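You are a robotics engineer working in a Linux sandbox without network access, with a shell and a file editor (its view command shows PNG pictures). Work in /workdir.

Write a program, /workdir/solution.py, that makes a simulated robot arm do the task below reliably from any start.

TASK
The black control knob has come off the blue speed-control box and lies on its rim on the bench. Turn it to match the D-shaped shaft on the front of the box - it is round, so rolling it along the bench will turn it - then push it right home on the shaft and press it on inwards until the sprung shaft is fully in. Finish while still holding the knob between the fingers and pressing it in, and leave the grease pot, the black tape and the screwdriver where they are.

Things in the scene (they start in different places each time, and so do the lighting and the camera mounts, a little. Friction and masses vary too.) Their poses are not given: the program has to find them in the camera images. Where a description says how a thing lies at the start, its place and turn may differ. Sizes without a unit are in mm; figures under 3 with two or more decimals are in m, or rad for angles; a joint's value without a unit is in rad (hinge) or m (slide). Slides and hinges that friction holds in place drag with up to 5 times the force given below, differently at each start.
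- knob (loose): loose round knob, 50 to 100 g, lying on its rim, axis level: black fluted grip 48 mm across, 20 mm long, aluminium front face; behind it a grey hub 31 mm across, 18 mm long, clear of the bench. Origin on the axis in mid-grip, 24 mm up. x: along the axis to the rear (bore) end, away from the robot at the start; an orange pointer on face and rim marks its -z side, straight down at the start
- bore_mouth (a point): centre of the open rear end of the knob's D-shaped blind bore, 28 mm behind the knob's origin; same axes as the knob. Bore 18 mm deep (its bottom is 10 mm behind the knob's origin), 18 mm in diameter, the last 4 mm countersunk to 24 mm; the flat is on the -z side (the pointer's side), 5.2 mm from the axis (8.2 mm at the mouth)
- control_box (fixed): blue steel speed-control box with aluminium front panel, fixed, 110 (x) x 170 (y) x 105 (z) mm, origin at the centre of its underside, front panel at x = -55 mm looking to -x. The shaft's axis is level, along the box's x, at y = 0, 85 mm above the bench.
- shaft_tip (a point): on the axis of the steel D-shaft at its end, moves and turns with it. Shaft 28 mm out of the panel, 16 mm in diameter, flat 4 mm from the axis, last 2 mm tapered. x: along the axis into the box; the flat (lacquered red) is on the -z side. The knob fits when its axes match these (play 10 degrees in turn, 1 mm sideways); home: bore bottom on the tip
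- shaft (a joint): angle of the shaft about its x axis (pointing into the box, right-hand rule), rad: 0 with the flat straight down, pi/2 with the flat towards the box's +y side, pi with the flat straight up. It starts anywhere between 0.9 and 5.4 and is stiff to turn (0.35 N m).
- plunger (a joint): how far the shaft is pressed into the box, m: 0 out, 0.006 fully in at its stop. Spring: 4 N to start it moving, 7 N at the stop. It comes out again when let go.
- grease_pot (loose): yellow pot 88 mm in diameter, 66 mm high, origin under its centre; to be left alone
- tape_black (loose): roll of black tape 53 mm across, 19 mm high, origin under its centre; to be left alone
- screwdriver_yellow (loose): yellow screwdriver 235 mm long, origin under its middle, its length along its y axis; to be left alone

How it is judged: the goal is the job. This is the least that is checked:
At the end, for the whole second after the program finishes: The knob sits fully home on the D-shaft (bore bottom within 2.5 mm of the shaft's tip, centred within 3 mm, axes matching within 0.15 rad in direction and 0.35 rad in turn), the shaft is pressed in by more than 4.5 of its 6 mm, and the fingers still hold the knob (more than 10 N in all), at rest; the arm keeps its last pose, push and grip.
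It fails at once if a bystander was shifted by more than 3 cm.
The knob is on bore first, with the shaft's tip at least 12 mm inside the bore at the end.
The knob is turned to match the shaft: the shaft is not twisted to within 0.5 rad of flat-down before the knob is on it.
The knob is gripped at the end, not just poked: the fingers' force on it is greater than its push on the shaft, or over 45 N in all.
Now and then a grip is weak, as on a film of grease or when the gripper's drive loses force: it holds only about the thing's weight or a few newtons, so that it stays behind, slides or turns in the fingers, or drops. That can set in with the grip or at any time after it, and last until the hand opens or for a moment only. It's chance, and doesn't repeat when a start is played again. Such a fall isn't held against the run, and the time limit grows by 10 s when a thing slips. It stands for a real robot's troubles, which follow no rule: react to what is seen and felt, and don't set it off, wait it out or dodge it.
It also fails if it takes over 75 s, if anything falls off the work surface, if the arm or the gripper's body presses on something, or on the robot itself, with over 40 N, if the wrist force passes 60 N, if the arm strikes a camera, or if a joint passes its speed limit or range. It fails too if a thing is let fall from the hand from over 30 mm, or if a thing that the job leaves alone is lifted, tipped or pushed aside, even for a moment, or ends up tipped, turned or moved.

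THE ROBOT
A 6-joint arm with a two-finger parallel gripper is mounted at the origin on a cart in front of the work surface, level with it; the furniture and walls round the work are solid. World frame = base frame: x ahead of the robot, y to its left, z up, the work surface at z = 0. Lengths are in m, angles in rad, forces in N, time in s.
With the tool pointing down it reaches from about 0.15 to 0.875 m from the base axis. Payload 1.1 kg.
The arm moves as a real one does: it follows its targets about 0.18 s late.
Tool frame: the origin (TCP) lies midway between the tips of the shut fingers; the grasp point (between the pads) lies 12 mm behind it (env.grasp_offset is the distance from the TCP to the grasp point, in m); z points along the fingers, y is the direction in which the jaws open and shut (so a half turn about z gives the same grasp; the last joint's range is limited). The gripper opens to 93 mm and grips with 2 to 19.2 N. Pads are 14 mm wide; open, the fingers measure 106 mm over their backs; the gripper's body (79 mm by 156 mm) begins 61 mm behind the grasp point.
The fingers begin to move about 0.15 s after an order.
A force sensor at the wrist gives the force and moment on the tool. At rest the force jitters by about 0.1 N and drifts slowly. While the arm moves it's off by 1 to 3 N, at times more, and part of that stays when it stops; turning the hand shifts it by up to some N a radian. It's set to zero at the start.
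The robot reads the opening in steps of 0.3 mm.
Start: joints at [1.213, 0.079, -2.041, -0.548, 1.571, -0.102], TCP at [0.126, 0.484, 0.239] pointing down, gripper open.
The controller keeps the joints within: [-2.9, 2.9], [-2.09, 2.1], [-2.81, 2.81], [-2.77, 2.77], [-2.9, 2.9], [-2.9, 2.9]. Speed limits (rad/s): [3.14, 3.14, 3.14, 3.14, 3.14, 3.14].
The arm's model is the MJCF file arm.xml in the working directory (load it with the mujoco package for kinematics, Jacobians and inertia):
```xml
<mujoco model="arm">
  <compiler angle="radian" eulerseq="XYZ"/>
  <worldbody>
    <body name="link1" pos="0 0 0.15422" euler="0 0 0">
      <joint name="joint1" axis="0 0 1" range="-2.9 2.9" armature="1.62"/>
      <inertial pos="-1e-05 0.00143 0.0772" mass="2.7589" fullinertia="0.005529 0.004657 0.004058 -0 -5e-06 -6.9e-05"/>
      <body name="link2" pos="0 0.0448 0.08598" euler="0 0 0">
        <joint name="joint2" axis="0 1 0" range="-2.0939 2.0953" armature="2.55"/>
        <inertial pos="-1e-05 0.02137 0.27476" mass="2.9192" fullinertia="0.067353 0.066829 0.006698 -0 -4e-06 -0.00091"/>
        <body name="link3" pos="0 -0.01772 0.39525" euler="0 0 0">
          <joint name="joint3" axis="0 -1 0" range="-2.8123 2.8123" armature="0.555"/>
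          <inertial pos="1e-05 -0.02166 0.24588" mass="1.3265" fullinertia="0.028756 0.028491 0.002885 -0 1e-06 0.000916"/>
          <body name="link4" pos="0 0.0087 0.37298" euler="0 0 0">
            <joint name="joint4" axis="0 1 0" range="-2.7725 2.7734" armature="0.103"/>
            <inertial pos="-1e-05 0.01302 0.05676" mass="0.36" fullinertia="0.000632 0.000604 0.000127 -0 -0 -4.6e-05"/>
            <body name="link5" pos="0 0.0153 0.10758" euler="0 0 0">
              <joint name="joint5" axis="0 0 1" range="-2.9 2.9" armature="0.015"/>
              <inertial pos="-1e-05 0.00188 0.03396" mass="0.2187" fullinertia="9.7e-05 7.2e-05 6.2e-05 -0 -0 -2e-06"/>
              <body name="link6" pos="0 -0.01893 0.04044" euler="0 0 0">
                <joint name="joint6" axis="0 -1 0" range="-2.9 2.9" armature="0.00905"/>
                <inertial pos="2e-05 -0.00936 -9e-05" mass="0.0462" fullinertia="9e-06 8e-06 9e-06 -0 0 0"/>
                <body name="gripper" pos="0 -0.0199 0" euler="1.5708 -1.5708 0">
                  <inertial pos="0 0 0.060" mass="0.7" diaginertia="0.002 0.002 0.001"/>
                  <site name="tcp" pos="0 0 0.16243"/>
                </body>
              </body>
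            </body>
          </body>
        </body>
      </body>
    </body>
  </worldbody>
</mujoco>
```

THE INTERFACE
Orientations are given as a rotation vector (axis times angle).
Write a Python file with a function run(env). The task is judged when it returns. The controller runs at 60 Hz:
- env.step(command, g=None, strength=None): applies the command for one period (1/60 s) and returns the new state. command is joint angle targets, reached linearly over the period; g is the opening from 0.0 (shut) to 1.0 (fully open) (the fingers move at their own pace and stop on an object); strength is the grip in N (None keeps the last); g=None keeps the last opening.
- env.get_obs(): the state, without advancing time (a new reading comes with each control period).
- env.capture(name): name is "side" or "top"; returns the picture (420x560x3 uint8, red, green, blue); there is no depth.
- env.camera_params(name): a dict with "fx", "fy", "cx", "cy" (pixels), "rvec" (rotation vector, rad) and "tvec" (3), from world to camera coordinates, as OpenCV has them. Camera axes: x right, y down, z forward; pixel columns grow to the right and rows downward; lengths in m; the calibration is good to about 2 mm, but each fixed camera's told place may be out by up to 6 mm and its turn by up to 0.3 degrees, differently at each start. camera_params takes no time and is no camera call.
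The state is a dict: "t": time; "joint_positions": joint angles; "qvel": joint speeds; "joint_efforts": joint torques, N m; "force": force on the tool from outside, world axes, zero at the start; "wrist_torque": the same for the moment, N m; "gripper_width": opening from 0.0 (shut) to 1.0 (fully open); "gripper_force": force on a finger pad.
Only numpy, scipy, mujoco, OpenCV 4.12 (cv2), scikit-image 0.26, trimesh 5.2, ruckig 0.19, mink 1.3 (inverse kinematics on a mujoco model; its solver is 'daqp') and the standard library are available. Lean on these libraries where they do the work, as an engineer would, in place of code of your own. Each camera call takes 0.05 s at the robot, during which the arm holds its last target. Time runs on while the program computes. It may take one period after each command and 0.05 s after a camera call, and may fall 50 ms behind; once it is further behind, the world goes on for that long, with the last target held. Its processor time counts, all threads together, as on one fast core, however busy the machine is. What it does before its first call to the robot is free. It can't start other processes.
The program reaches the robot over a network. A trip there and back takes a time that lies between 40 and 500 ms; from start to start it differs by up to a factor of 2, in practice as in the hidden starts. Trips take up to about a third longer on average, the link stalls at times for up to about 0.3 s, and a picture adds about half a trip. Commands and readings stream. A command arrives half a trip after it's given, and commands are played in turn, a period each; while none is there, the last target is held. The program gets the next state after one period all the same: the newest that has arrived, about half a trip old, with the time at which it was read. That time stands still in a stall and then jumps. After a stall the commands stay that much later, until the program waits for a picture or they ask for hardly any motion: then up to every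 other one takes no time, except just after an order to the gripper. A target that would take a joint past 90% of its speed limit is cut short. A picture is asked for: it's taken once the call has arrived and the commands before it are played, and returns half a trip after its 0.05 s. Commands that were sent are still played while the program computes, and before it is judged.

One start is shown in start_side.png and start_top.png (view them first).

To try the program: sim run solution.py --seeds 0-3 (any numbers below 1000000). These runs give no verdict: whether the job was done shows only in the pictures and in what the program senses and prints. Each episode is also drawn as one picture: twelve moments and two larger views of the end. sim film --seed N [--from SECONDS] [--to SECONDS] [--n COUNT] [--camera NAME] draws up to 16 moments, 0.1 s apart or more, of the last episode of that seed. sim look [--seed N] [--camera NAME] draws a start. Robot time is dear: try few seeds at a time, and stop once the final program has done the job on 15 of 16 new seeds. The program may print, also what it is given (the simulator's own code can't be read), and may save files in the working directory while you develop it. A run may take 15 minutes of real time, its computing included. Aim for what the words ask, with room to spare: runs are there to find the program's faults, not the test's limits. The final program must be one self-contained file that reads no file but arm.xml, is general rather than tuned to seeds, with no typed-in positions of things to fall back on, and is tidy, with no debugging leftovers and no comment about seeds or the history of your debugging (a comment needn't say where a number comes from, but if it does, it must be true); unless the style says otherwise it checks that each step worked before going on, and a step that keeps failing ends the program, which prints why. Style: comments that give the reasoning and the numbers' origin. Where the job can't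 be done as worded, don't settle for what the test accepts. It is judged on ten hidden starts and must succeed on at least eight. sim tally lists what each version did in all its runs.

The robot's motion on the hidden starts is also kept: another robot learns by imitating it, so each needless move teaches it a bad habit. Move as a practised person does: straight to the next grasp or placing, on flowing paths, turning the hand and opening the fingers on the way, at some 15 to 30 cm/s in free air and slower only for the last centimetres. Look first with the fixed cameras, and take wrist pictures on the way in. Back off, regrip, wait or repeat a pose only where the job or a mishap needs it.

View /workdir/start_side.png

View /workdir/start_top.png

```bash
cd /workdir; ls -la; cat arm.xml; sim --help; sim run --help; sim look --help; sim film --help; nproc
```

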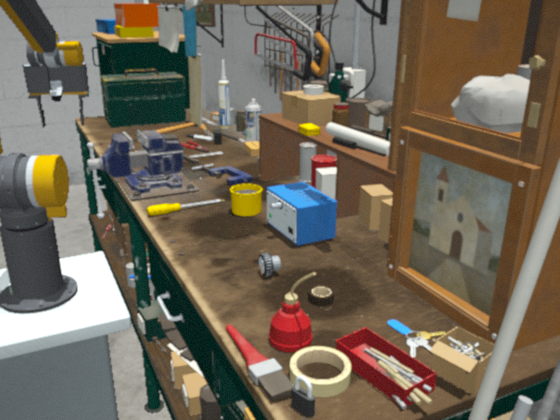

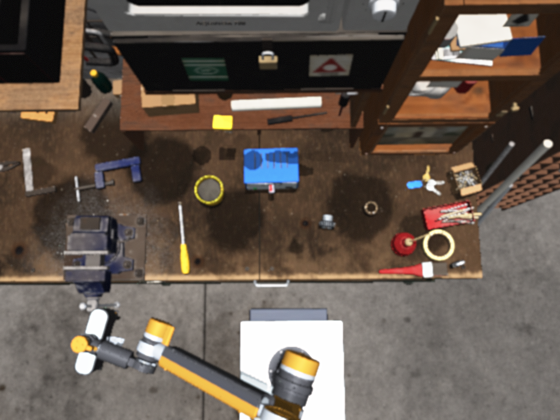

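```text
total 708
drwxr-xr-x  3 agent agent   4096 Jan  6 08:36 .
drwxr-xr-x 23 root  root    4096 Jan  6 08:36 ..
-rw-r--r--  1 agent agent   2072 Jan  1  1970 arm.xml
drwxr-xr-x  2 agent agent   4096 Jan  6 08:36 pics
-rw-r--r--  1 agent agent 407733 Jan  1  1970 start_side.png
-rw-r--r--  1 agent agent 297025 Jan  1  1970 start_top.png
<mujoco model="arm">
  <compiler angle="radian" eulerseq="XYZ"/>
  <worldbody>
    <body name="link1" pos="0 0 0.15422" euler="0 0 0">
      <joint name="joint1" axis="0 0 1" range="-2.9 2.9" armature="1.62"/>
      <inertial pos="-1e-05 0.00143 0.0772" mass="2.7589" fullinertia="0.005529 0.004657 0.004058 -0 -5e-06 -6.9e-05"/>
      <body name="link2" pos="0 0.0448 0.08598" euler="0 0 0">
        <joint name="joint2" axis="0 1 0" range="-2.0939 2.0953" armature="2.55"/>
        <inertial pos="-1e-05 0.02137 0.27476" mass="2.9192" fullinertia="0.067353 0.066829 0.006698 -0 -4e-06 -0.00091"/>
        <body name="link3" pos="0 -0.01772 0.39525" euler="0 0 0">
          <joint name="joint3" axis="0 -1 0" range="-2.8123 2.8123" armature="0.555"/>
          <inertial pos="1e-05 -0.02166 0.24588" mass="1.3265" fullinertia="0.028756 0.028491 0.002885 -0 1e-06 0.000916"/>
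          <body name="link4" pos="0 0.0087 0.37298" euler="0 0 0">
            <joint name="joint4" axis="0 1 0" range="-2.7725 2.7734" armature="0.103"/>
            <inertial pos="-1e-05 0.01302 0.05676" mass="0.36" fullinertia="0.000632 0.000604 0.000127 -0 -0 -4.6e-05"/>
            <body name="link5" pos="0 0.0153 0.10758" euler="0 0 0">
              <joint name="joint5" axis="0 0 1" range="-2.9 2.9" armature="0.015"/>
              <inertial pos="-1e-05 0.00188 0.03396" mass="0.2187" fullinertia="9.7e-05 7.2e-05 6.2e-05 -0 -0 -2e-06"/>
              <body name="link6" pos="0 -0.01893 0.04044" euler="0 0 0">
                <joint name="joint6" axis="0 -1 0" range="-2.9 2.9" armature="0.00905"/>
                <inertial pos="2e-05 -0.00936 -9e-05" mass="0.0462" fullinertia="9e-06 8e-06 9e-06 -0 0 0"/>
                <body name="gripper" pos="0 -0.0199 0" euler="1.5708 -1.5708 0">
                  <inertial pos="0 0 0.060" mass="0.7" diaginertia="0.002 0.002 0.001"/>
                  <site name="tcp" pos="0 0 0.16243"/>
                </body>
              </body>
            </body>
          </body>
        </body>
      </body>
    </body>
  </worldbody>
</mujoco>usage: sim [-h] {run,look,film,tally} ...

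positional arguments:
  {run,look,film,tally}

options:
  -h, --help            show this help message and exit
usage: sim run [-h] [--seeds SEEDS] [--film] program

positional arguments:
  program

options:
  -h, --help     show this help message and exit
  --seeds SEEDS
  --film
usage: sim look [-h] [--seed SEED] [--camera CAMERA]

options:
  -h, --help       show this help message and exit
  --seed SEED
  --camera CAMERA
usage: sim film [-h] [--seed SEED] [--from START] [--to STOP] [--n N]
                [--camera CAMERA]

options:
  -h, --help       show this help message and exit
  --seed SEED
  --from START
  --to STOP
  --n N
  --camera CAMERA
4
```

```bash
cd /workdir; for s in 0 1; do sim look --seed $s; done; sim look --seed 2 --camera side; ls -la pics; python -c "
import cv2
a=cv2.imread('start_side.png');b=cv2.imread('start_top.png')
a=cv2.resize(a[165:315,210:360],None,fx=6,fy=6,interpolation=cv2.INTER_CUBIC);b=cv2.resize(b[125:275,220:370],None,fx=6,fy=6,interpolation=cv2.INTER_CUBIC)
cv2.imwrite('z.png',cv2.hconcat([a,b]))"
```

View /workdir/z.png

```text
picture: /workdir/pics/look_1.png
picture: /workdir/pics/look_2.png
picture: /workdir/pics/look_3.png
total 1180
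drwxr-xr-x 2 agent agent   4096 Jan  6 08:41 .
drwxr-xr-x 3 agent agent   4096 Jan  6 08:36 ..
-rw-r--r-- 1 agent agent 393890 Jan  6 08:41 look_1.png
-rw-r--r-- 1 agent agent 401636 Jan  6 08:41 look_2.png
-rw-r--r-- 1 agent agent 397309 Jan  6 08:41 look_3.png
```

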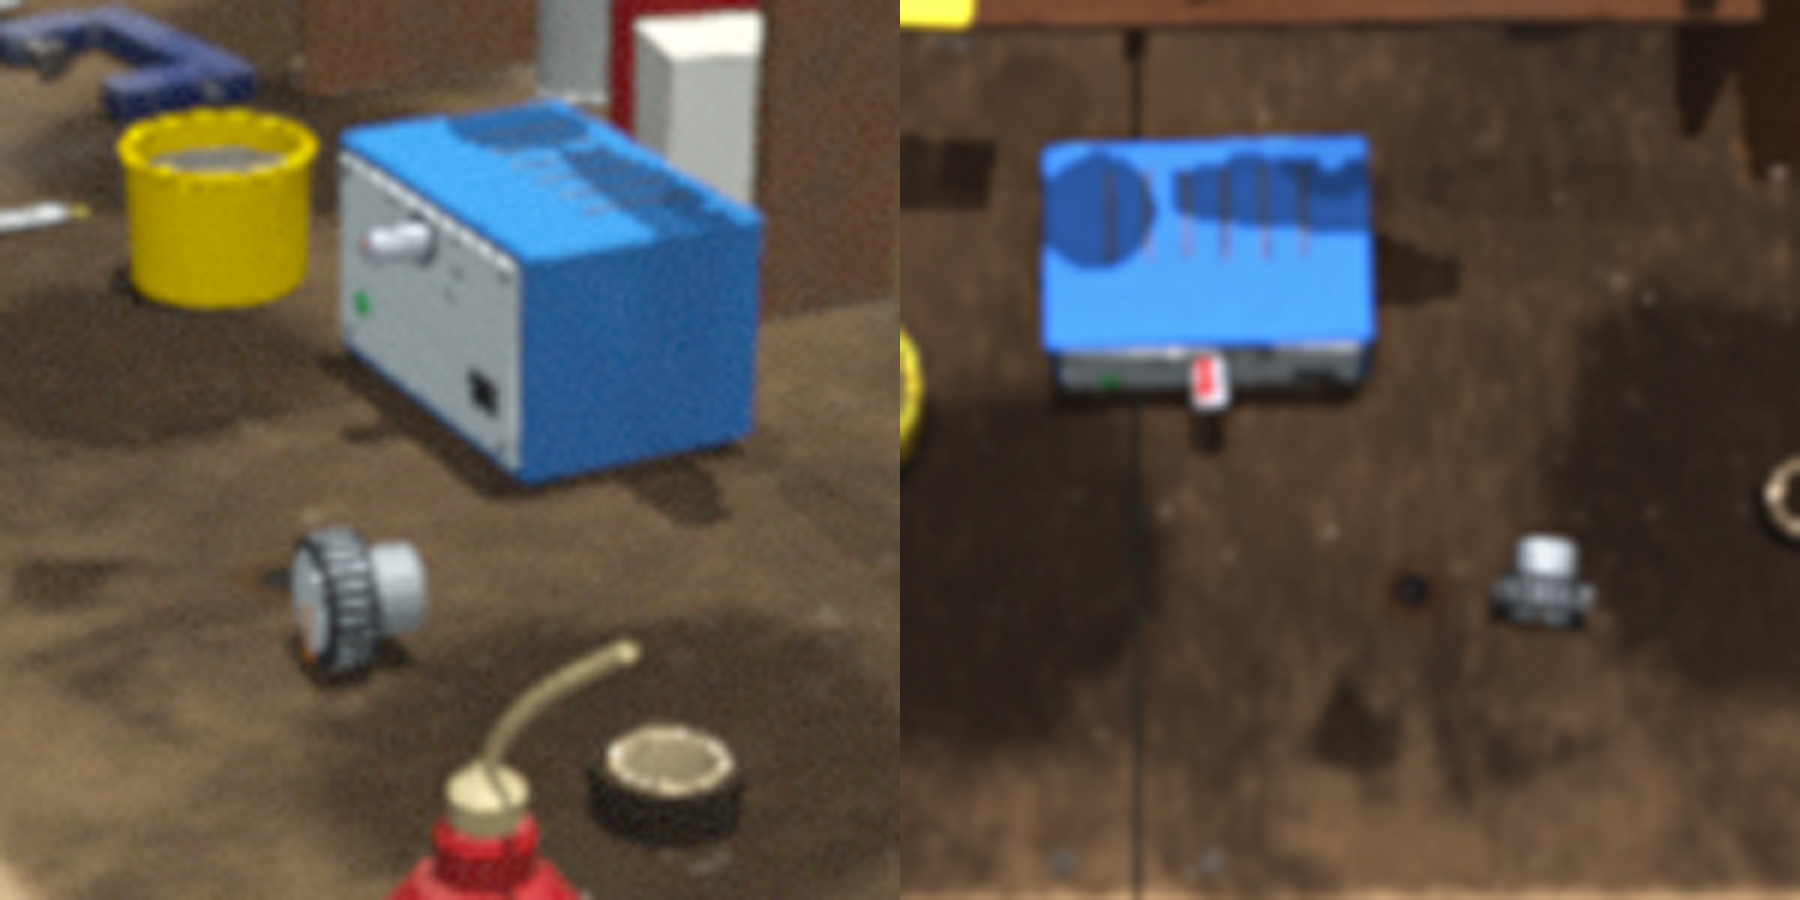

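View /workdir/pics/look_1.png

View /workdir/pics/look_2.png

View /workdir/pics/look_3.png

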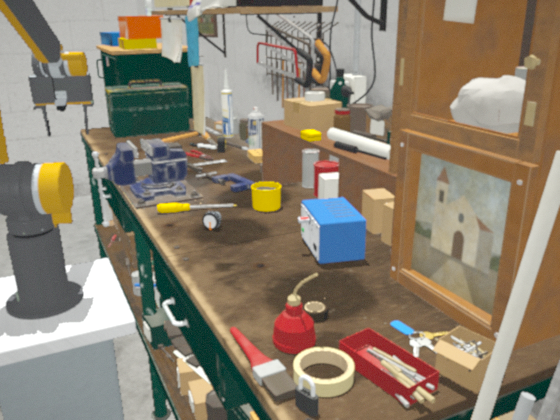

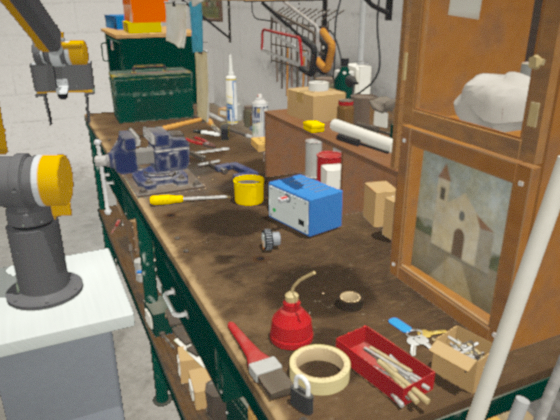

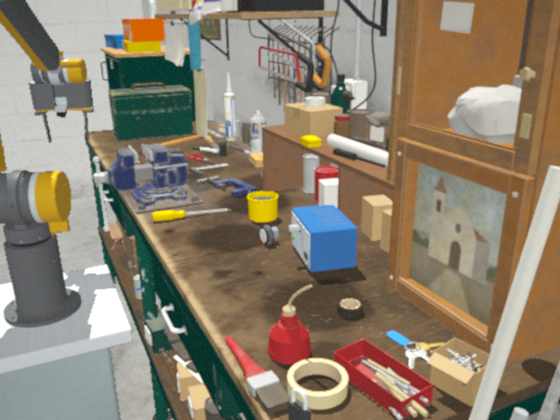

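```bash
cd /workdir; mkdir -p data dev; cat > dev/grab.py <<'E'
import numpy as np, pickle, os, time
def run(env):
    d={'cam':{n:env.camera_params(n) for n in('side','top')},'side':[],'top':[]}
    o=env.get_obs(); ts=[o['t']]
    for i in range(3):
        for n in('side','top'):
            d[n].append(env.capture(n)); ts.append(env.get_obs()['t'])
    d['obs']=o
    k=len(os.listdir('/workdir/data'))
    pickle.dump(d,open('/workdir/data/s%d.pkl'%k,'wb'))
    print(k,np.round(ts,2))
    if k==0: print(d['cam'],o,env.grasp_offset,[a for a in dir(env) if a[0]!='_'])
E
time sim run dev/grab.py --seeds 0-3; ls data pics
```

```text
seed 0: ran (3.18 s)
  peaks (forces smoothed over 0.04 s; joint_speed as a share of its limit): {'wrist_N': 0.02, 'joint_speed': 0.0}
  printed:
    0 [0.   0.23 0.53 0.85 1.15 1.47 1.79]
    {'side': {'fx': 545.1804444792016, 'fy': 545.1804444792016, 'cx': 271.74338040871237, 'cy': 217.31115482442277, 'rvec': array([ 1.89170827, -0.43276731,  0.26849665]), 'tvec': array([-0.46319762,  0.16944171,  1.11856921])}, 'top': {'fx': 517.1992106680868, 'fy': 517.1992106680868, 'cx': 274.6606661205334, 'cy': 201.67489345845644, 'rvec': array([ 2.12569679, -2.1197956 ,  0.20380595]), 'tvec': array([0.04646882, 0.54489525, 1.59779284])}} {'t': 0.0, 'joint_positions': array([ 1.21269893,  0.07925323, -2.04053652, -0.54761944,  1.57080266,
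           -0.10230292]), 'qvel': array([ 2.06100982e-04, -3.47578449e-04, -5.27204350e-04, -6.31435024e-04,
           -5.20701066e-04,  9.32288433e-05]), 'joint_efforts': array([ 8.38363066e-03, -9.89571857e+00,  9.53518010e+00, -1.67104054e+00,
           -4.05207542e-03,  4.07482303e-03]), 'force': array([0., 0., 0.]), 'wrist_torque': array([-3.71193880e-05, -5.22281648e-04,  3.15933600e-04]), 'gripper_force': 0.0, 'gripper_width': 0.9988079896907216} 0.0115 ['IKError', 'camera_params', 'capture', 'get_obs', 'grasp_offset', 'step']
seed 1: ran (2.89 s)
  peaks (forces smoothed over 0.04 s; joint_speed as a share of its limit): {'wrist_N': 0.02, 'joint_speed': 0.0}
  printed:
    1 [0.   0.18 0.45 0.72 1.   1.27 1.52]
seed 2: ran (3.22 s)
  peaks (forces smoothed over 0.04 s; joint_speed as a share of its limit): {'wrist_N': 0.02, 'joint_speed': 0.0}
  printed:
    2 [0.   0.22 0.54 0.86 1.17 1.52 1.83]
seed 3: ran (2.89 s)
  peaks (forces smoothed over 0.04 s; joint_speed as a share of its limit): {'wrist_N': 0.02, 'joint_speed': 0.0}
  printed:
    3 [0.   0.19 0.46 0.72 0.99 1.24 1.52]
4 run
data:
s0.pkl
s1.pkl
s2.pkl
s3.pkl

pics:
look_1.png
look_2.png
look_3.png

real	0m8.459s
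user	0m0.032s
sys	0m0.000s
```

```bash
cd /workdir; sed -i 's/range(3)/range(2)/' dev/grab.py; sim run dev/grab.py --seeds 4-23 | grep -A0 '^    ' | head -30
cat > dev/view.py <<'E'
import pickle,cv2,numpy as np
def proj(c,P): return cv2.projectPoints(np.array(P,float).reshape(-1,3),c['rvec'],c['tvec'],np.array([[c['fx'],0,c['cx']],[0,c['fy'],c['cy']],[0,0,1]]),None)[0].reshape(-1,2)
T=[];S=[]
for k in range(24):
    d=pickle.load(open(f'data/s{k}.pkl','rb'))
    if k<3:
      for n in d['cam']:
        c=d['cam'][n];R=cv2.Rodrigues(c['rvec'])[0];print(n,-R.T@c['tvec'],R[2],c['fx'])
    u=proj(d['cam']['top'],[.52,0,0])[0].astype(int)
    t=d['top'][0][u[1]-75:u[1]+75,u[0]-115:u[0]+115,::-1]
    t=cv2.resize(t,None,fx=2,fy=2,interpolation=cv2.INTER_CUBIC);cv2.putText(t,str(k),(5,20),0,.7,(0,255,0),2);T.append(t)
cv2.imwrite('z.png',cv2.vconcat([cv2.hconcat(T[i:i+4]) for i in range(0,24,4)]))
E
python dev/view.py
```

View /workdir/z.png

```text
    7 [0.   0.28 0.7  1.12 1.53]
--
    5 [0.   0.19 0.45 0.71 1.  ]
--
    4 [0.   0.2  0.48 0.74 0.95]
--
    6 [0.   0.28 0.63 1.02 1.52]
--
    11 [0.   0.27 0.68 1.07 1.48]
--
    9 [0.   0.26 0.61 0.97 1.32]
--
    8 [0.   0.24 0.57 0.9  1.27]
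--
    10 [0.   0.19 0.45 0.7  0.98]
--
    13 [0.   0.18 0.46 0.73 0.99]
--
    14 [0.   0.28 0.66 1.04 1.41]
--
    12 [0.   0.19 0.47 0.72 0.99]
--
    15 [0.   0.26 0.63 0.98 1.34]
--
    18 [0.   0.27 0.64 1.01 1.39]
--
    16 [0.   0.22 0.57 0.88 1.2 ]
--
    17 [0.   0.22 0.53 0.83 1.11]
--
side [ 0.01559416 -1.09524494  0.54282129] [ 0.38690591  0.8520047  -0.35269224] 545.1804444792016
top [0.23387291 0.05057462 1.67175291] [ 0.18846968 -0.00157084 -0.98207775] 517.1992106680868
side [ 0.03317647 -1.09025334  0.56602385] [ 0.3749925   0.84355439 -0.38444326] 545.1804444792016
top [0.23364914 0.03988403 1.66726916] [ 0.16885867 -0.00471606 -0.98562899] 517.1992106680868
side [ 0.03825554 -1.09530599  0.56111093] [ 0.37610828  0.85812895 -0.34951003] 545.1804444792016
top [0.21992106 0.03235946 1.69613813] [ 0.1851265   0.00255726 -0.98271137] 517.1992106680868
```

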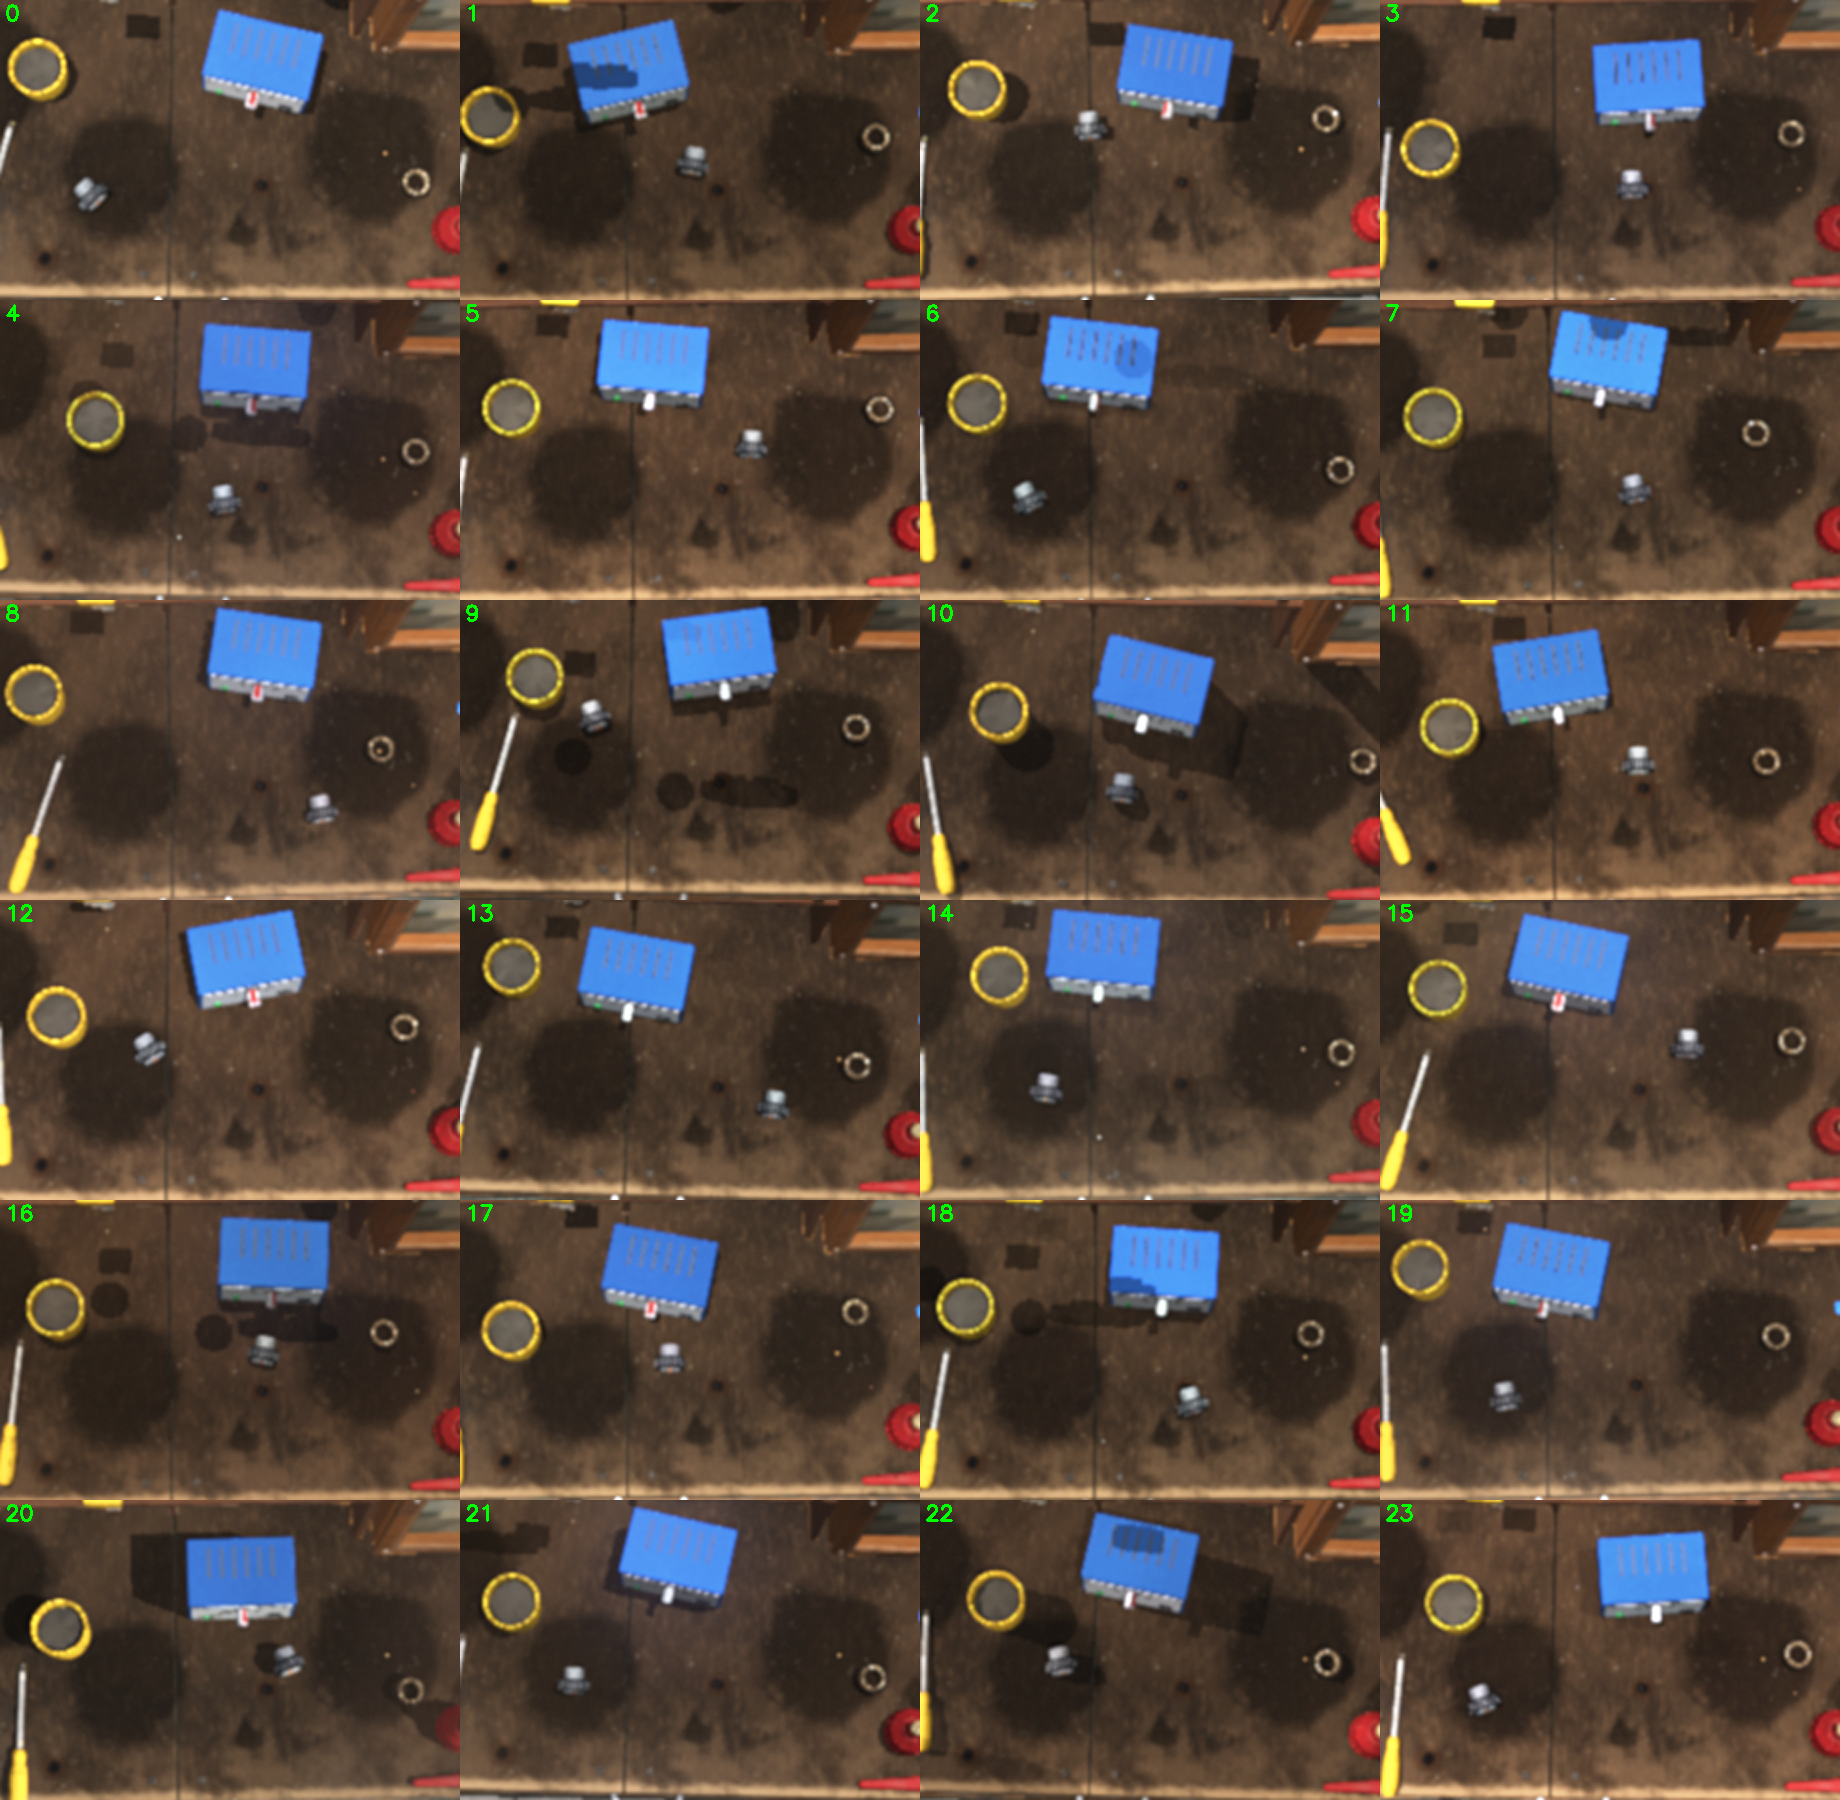

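```bash
cd /workdir; cat > dev/common.py <<'E'
import pickle,cv2,numpy as np
def proj(c,P): return cv2.projectPoints(np.array(P,float).reshape(-1,3),c['rvec'],c['tvec'],np.array([[c['fx'],0,c['cx']],[0,c['fy'],c['cy']],[0,0,1]]),None)[0].reshape(-1,2)
def back(c,uv,z):
    R=cv2.Rodrigues(c['rvec'])[0];C=-R.T@c['tvec'];uv=np.atleast_2d(uv)
    d=np.c_[(uv[:,0]-c['cx'])/c['fx'],(uv[:,1]-c['cy'])/c['fy'],np.ones(len(uv))]@R
    return C+d*((z-C[2])/d[:,2])[:,None]
def load(k): return pickle.load(open(f'/workdir/data/s{k}.pkl','rb'))
def crop(im,u,r,f,inter=cv2.INTER_NEAREST):
    u=np.round(u).astype(int);return cv2.resize(np.ascontiguousarray(im[u[1]-r:u[1]+r,u[0]-r:u[0]+r,::-1]).astype(np.uint8),None,fx=f,fy=f,interpolation=inter)
def sheet(T,n,name='/workdir/z.png'):
    while len(T)%n:T=T+[T[0]*0]
    cv2.imwrite(name,cv2.vconcat([cv2.hconcat(T[i:i+n]) for i in range(0,len(T),n)]))
E
cat > dev/v2.py <<'E'
from common import *
T=[]
for k in range(24):
    d=load(k);im=np.mean(d['top'],0);s=np.mean(d['side'],0)
    m=((im[...,2]-im[...,0]>50)&(im[...,2]>90)).astype(np.uint8)
    n,l,st,ce=cv2.connectedComponentsWithStats(m);i=1+np.argmax(st[1:,4])
    P=back(d['cam']['top'],np.argwhere(l==i)[:,::-1],.105)
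    (x,y),(w,h),a=cv2.minAreaRect(P[:,:2].astype(np.float32)*1000)
    a=(a+45)%90-45;print(k,round(x),round(y),round(w),round(h),round(a,1));a=np.radians(a)
    p=np.array([x/1e3-.07*np.cos(a),y/1e3-.07*np.sin(a),.085])
    t=cv2.hconcat([crop(im,proj(d['cam']['top'],p)[0],11,10),crop(s,proj(d['cam']['side'],p)[0],11,10)])
    cv2.putText(t,str(k),(5,20),0,.7,(0,255,0),2);T.append(t)
sheet(T,4)
E
python dev/v2.py
```

View /workdir/z.png

```text
0 653 -46 174 117 -14.0
1 640 98 112 172 12.8
2 639 -38 173 113 -11.5
3 624 -58 115 174 2.7
4 649 -34 172 112 -3.3
5 658 61 173 113 -6.1
6 654 81 173 113 -7.6
7 659 3 173 113 -12.1
8 666 -55 173 115 -10.4
9 670 -41 113 174 8.0
10 617 -1 172 114 -13.8
11 635 95 112 172 8.4
12 653 -21 125 175 11.2
13 633 92 172 112 -9.3
14 668 72 173 116 -7.6
15 652 67 173 113 -13.6
16 655 -65 171 111 -3.2
17 639 49 172 112 -12.0
18 645 -19 174 113 -4.4
19 642 93 173 116 -12.9
20 631 -15 115 173 0.2
21 666 28 174 113 -12.0
22 656 25 173 113 -11.3
23 637 -62 113 174 4.8
```

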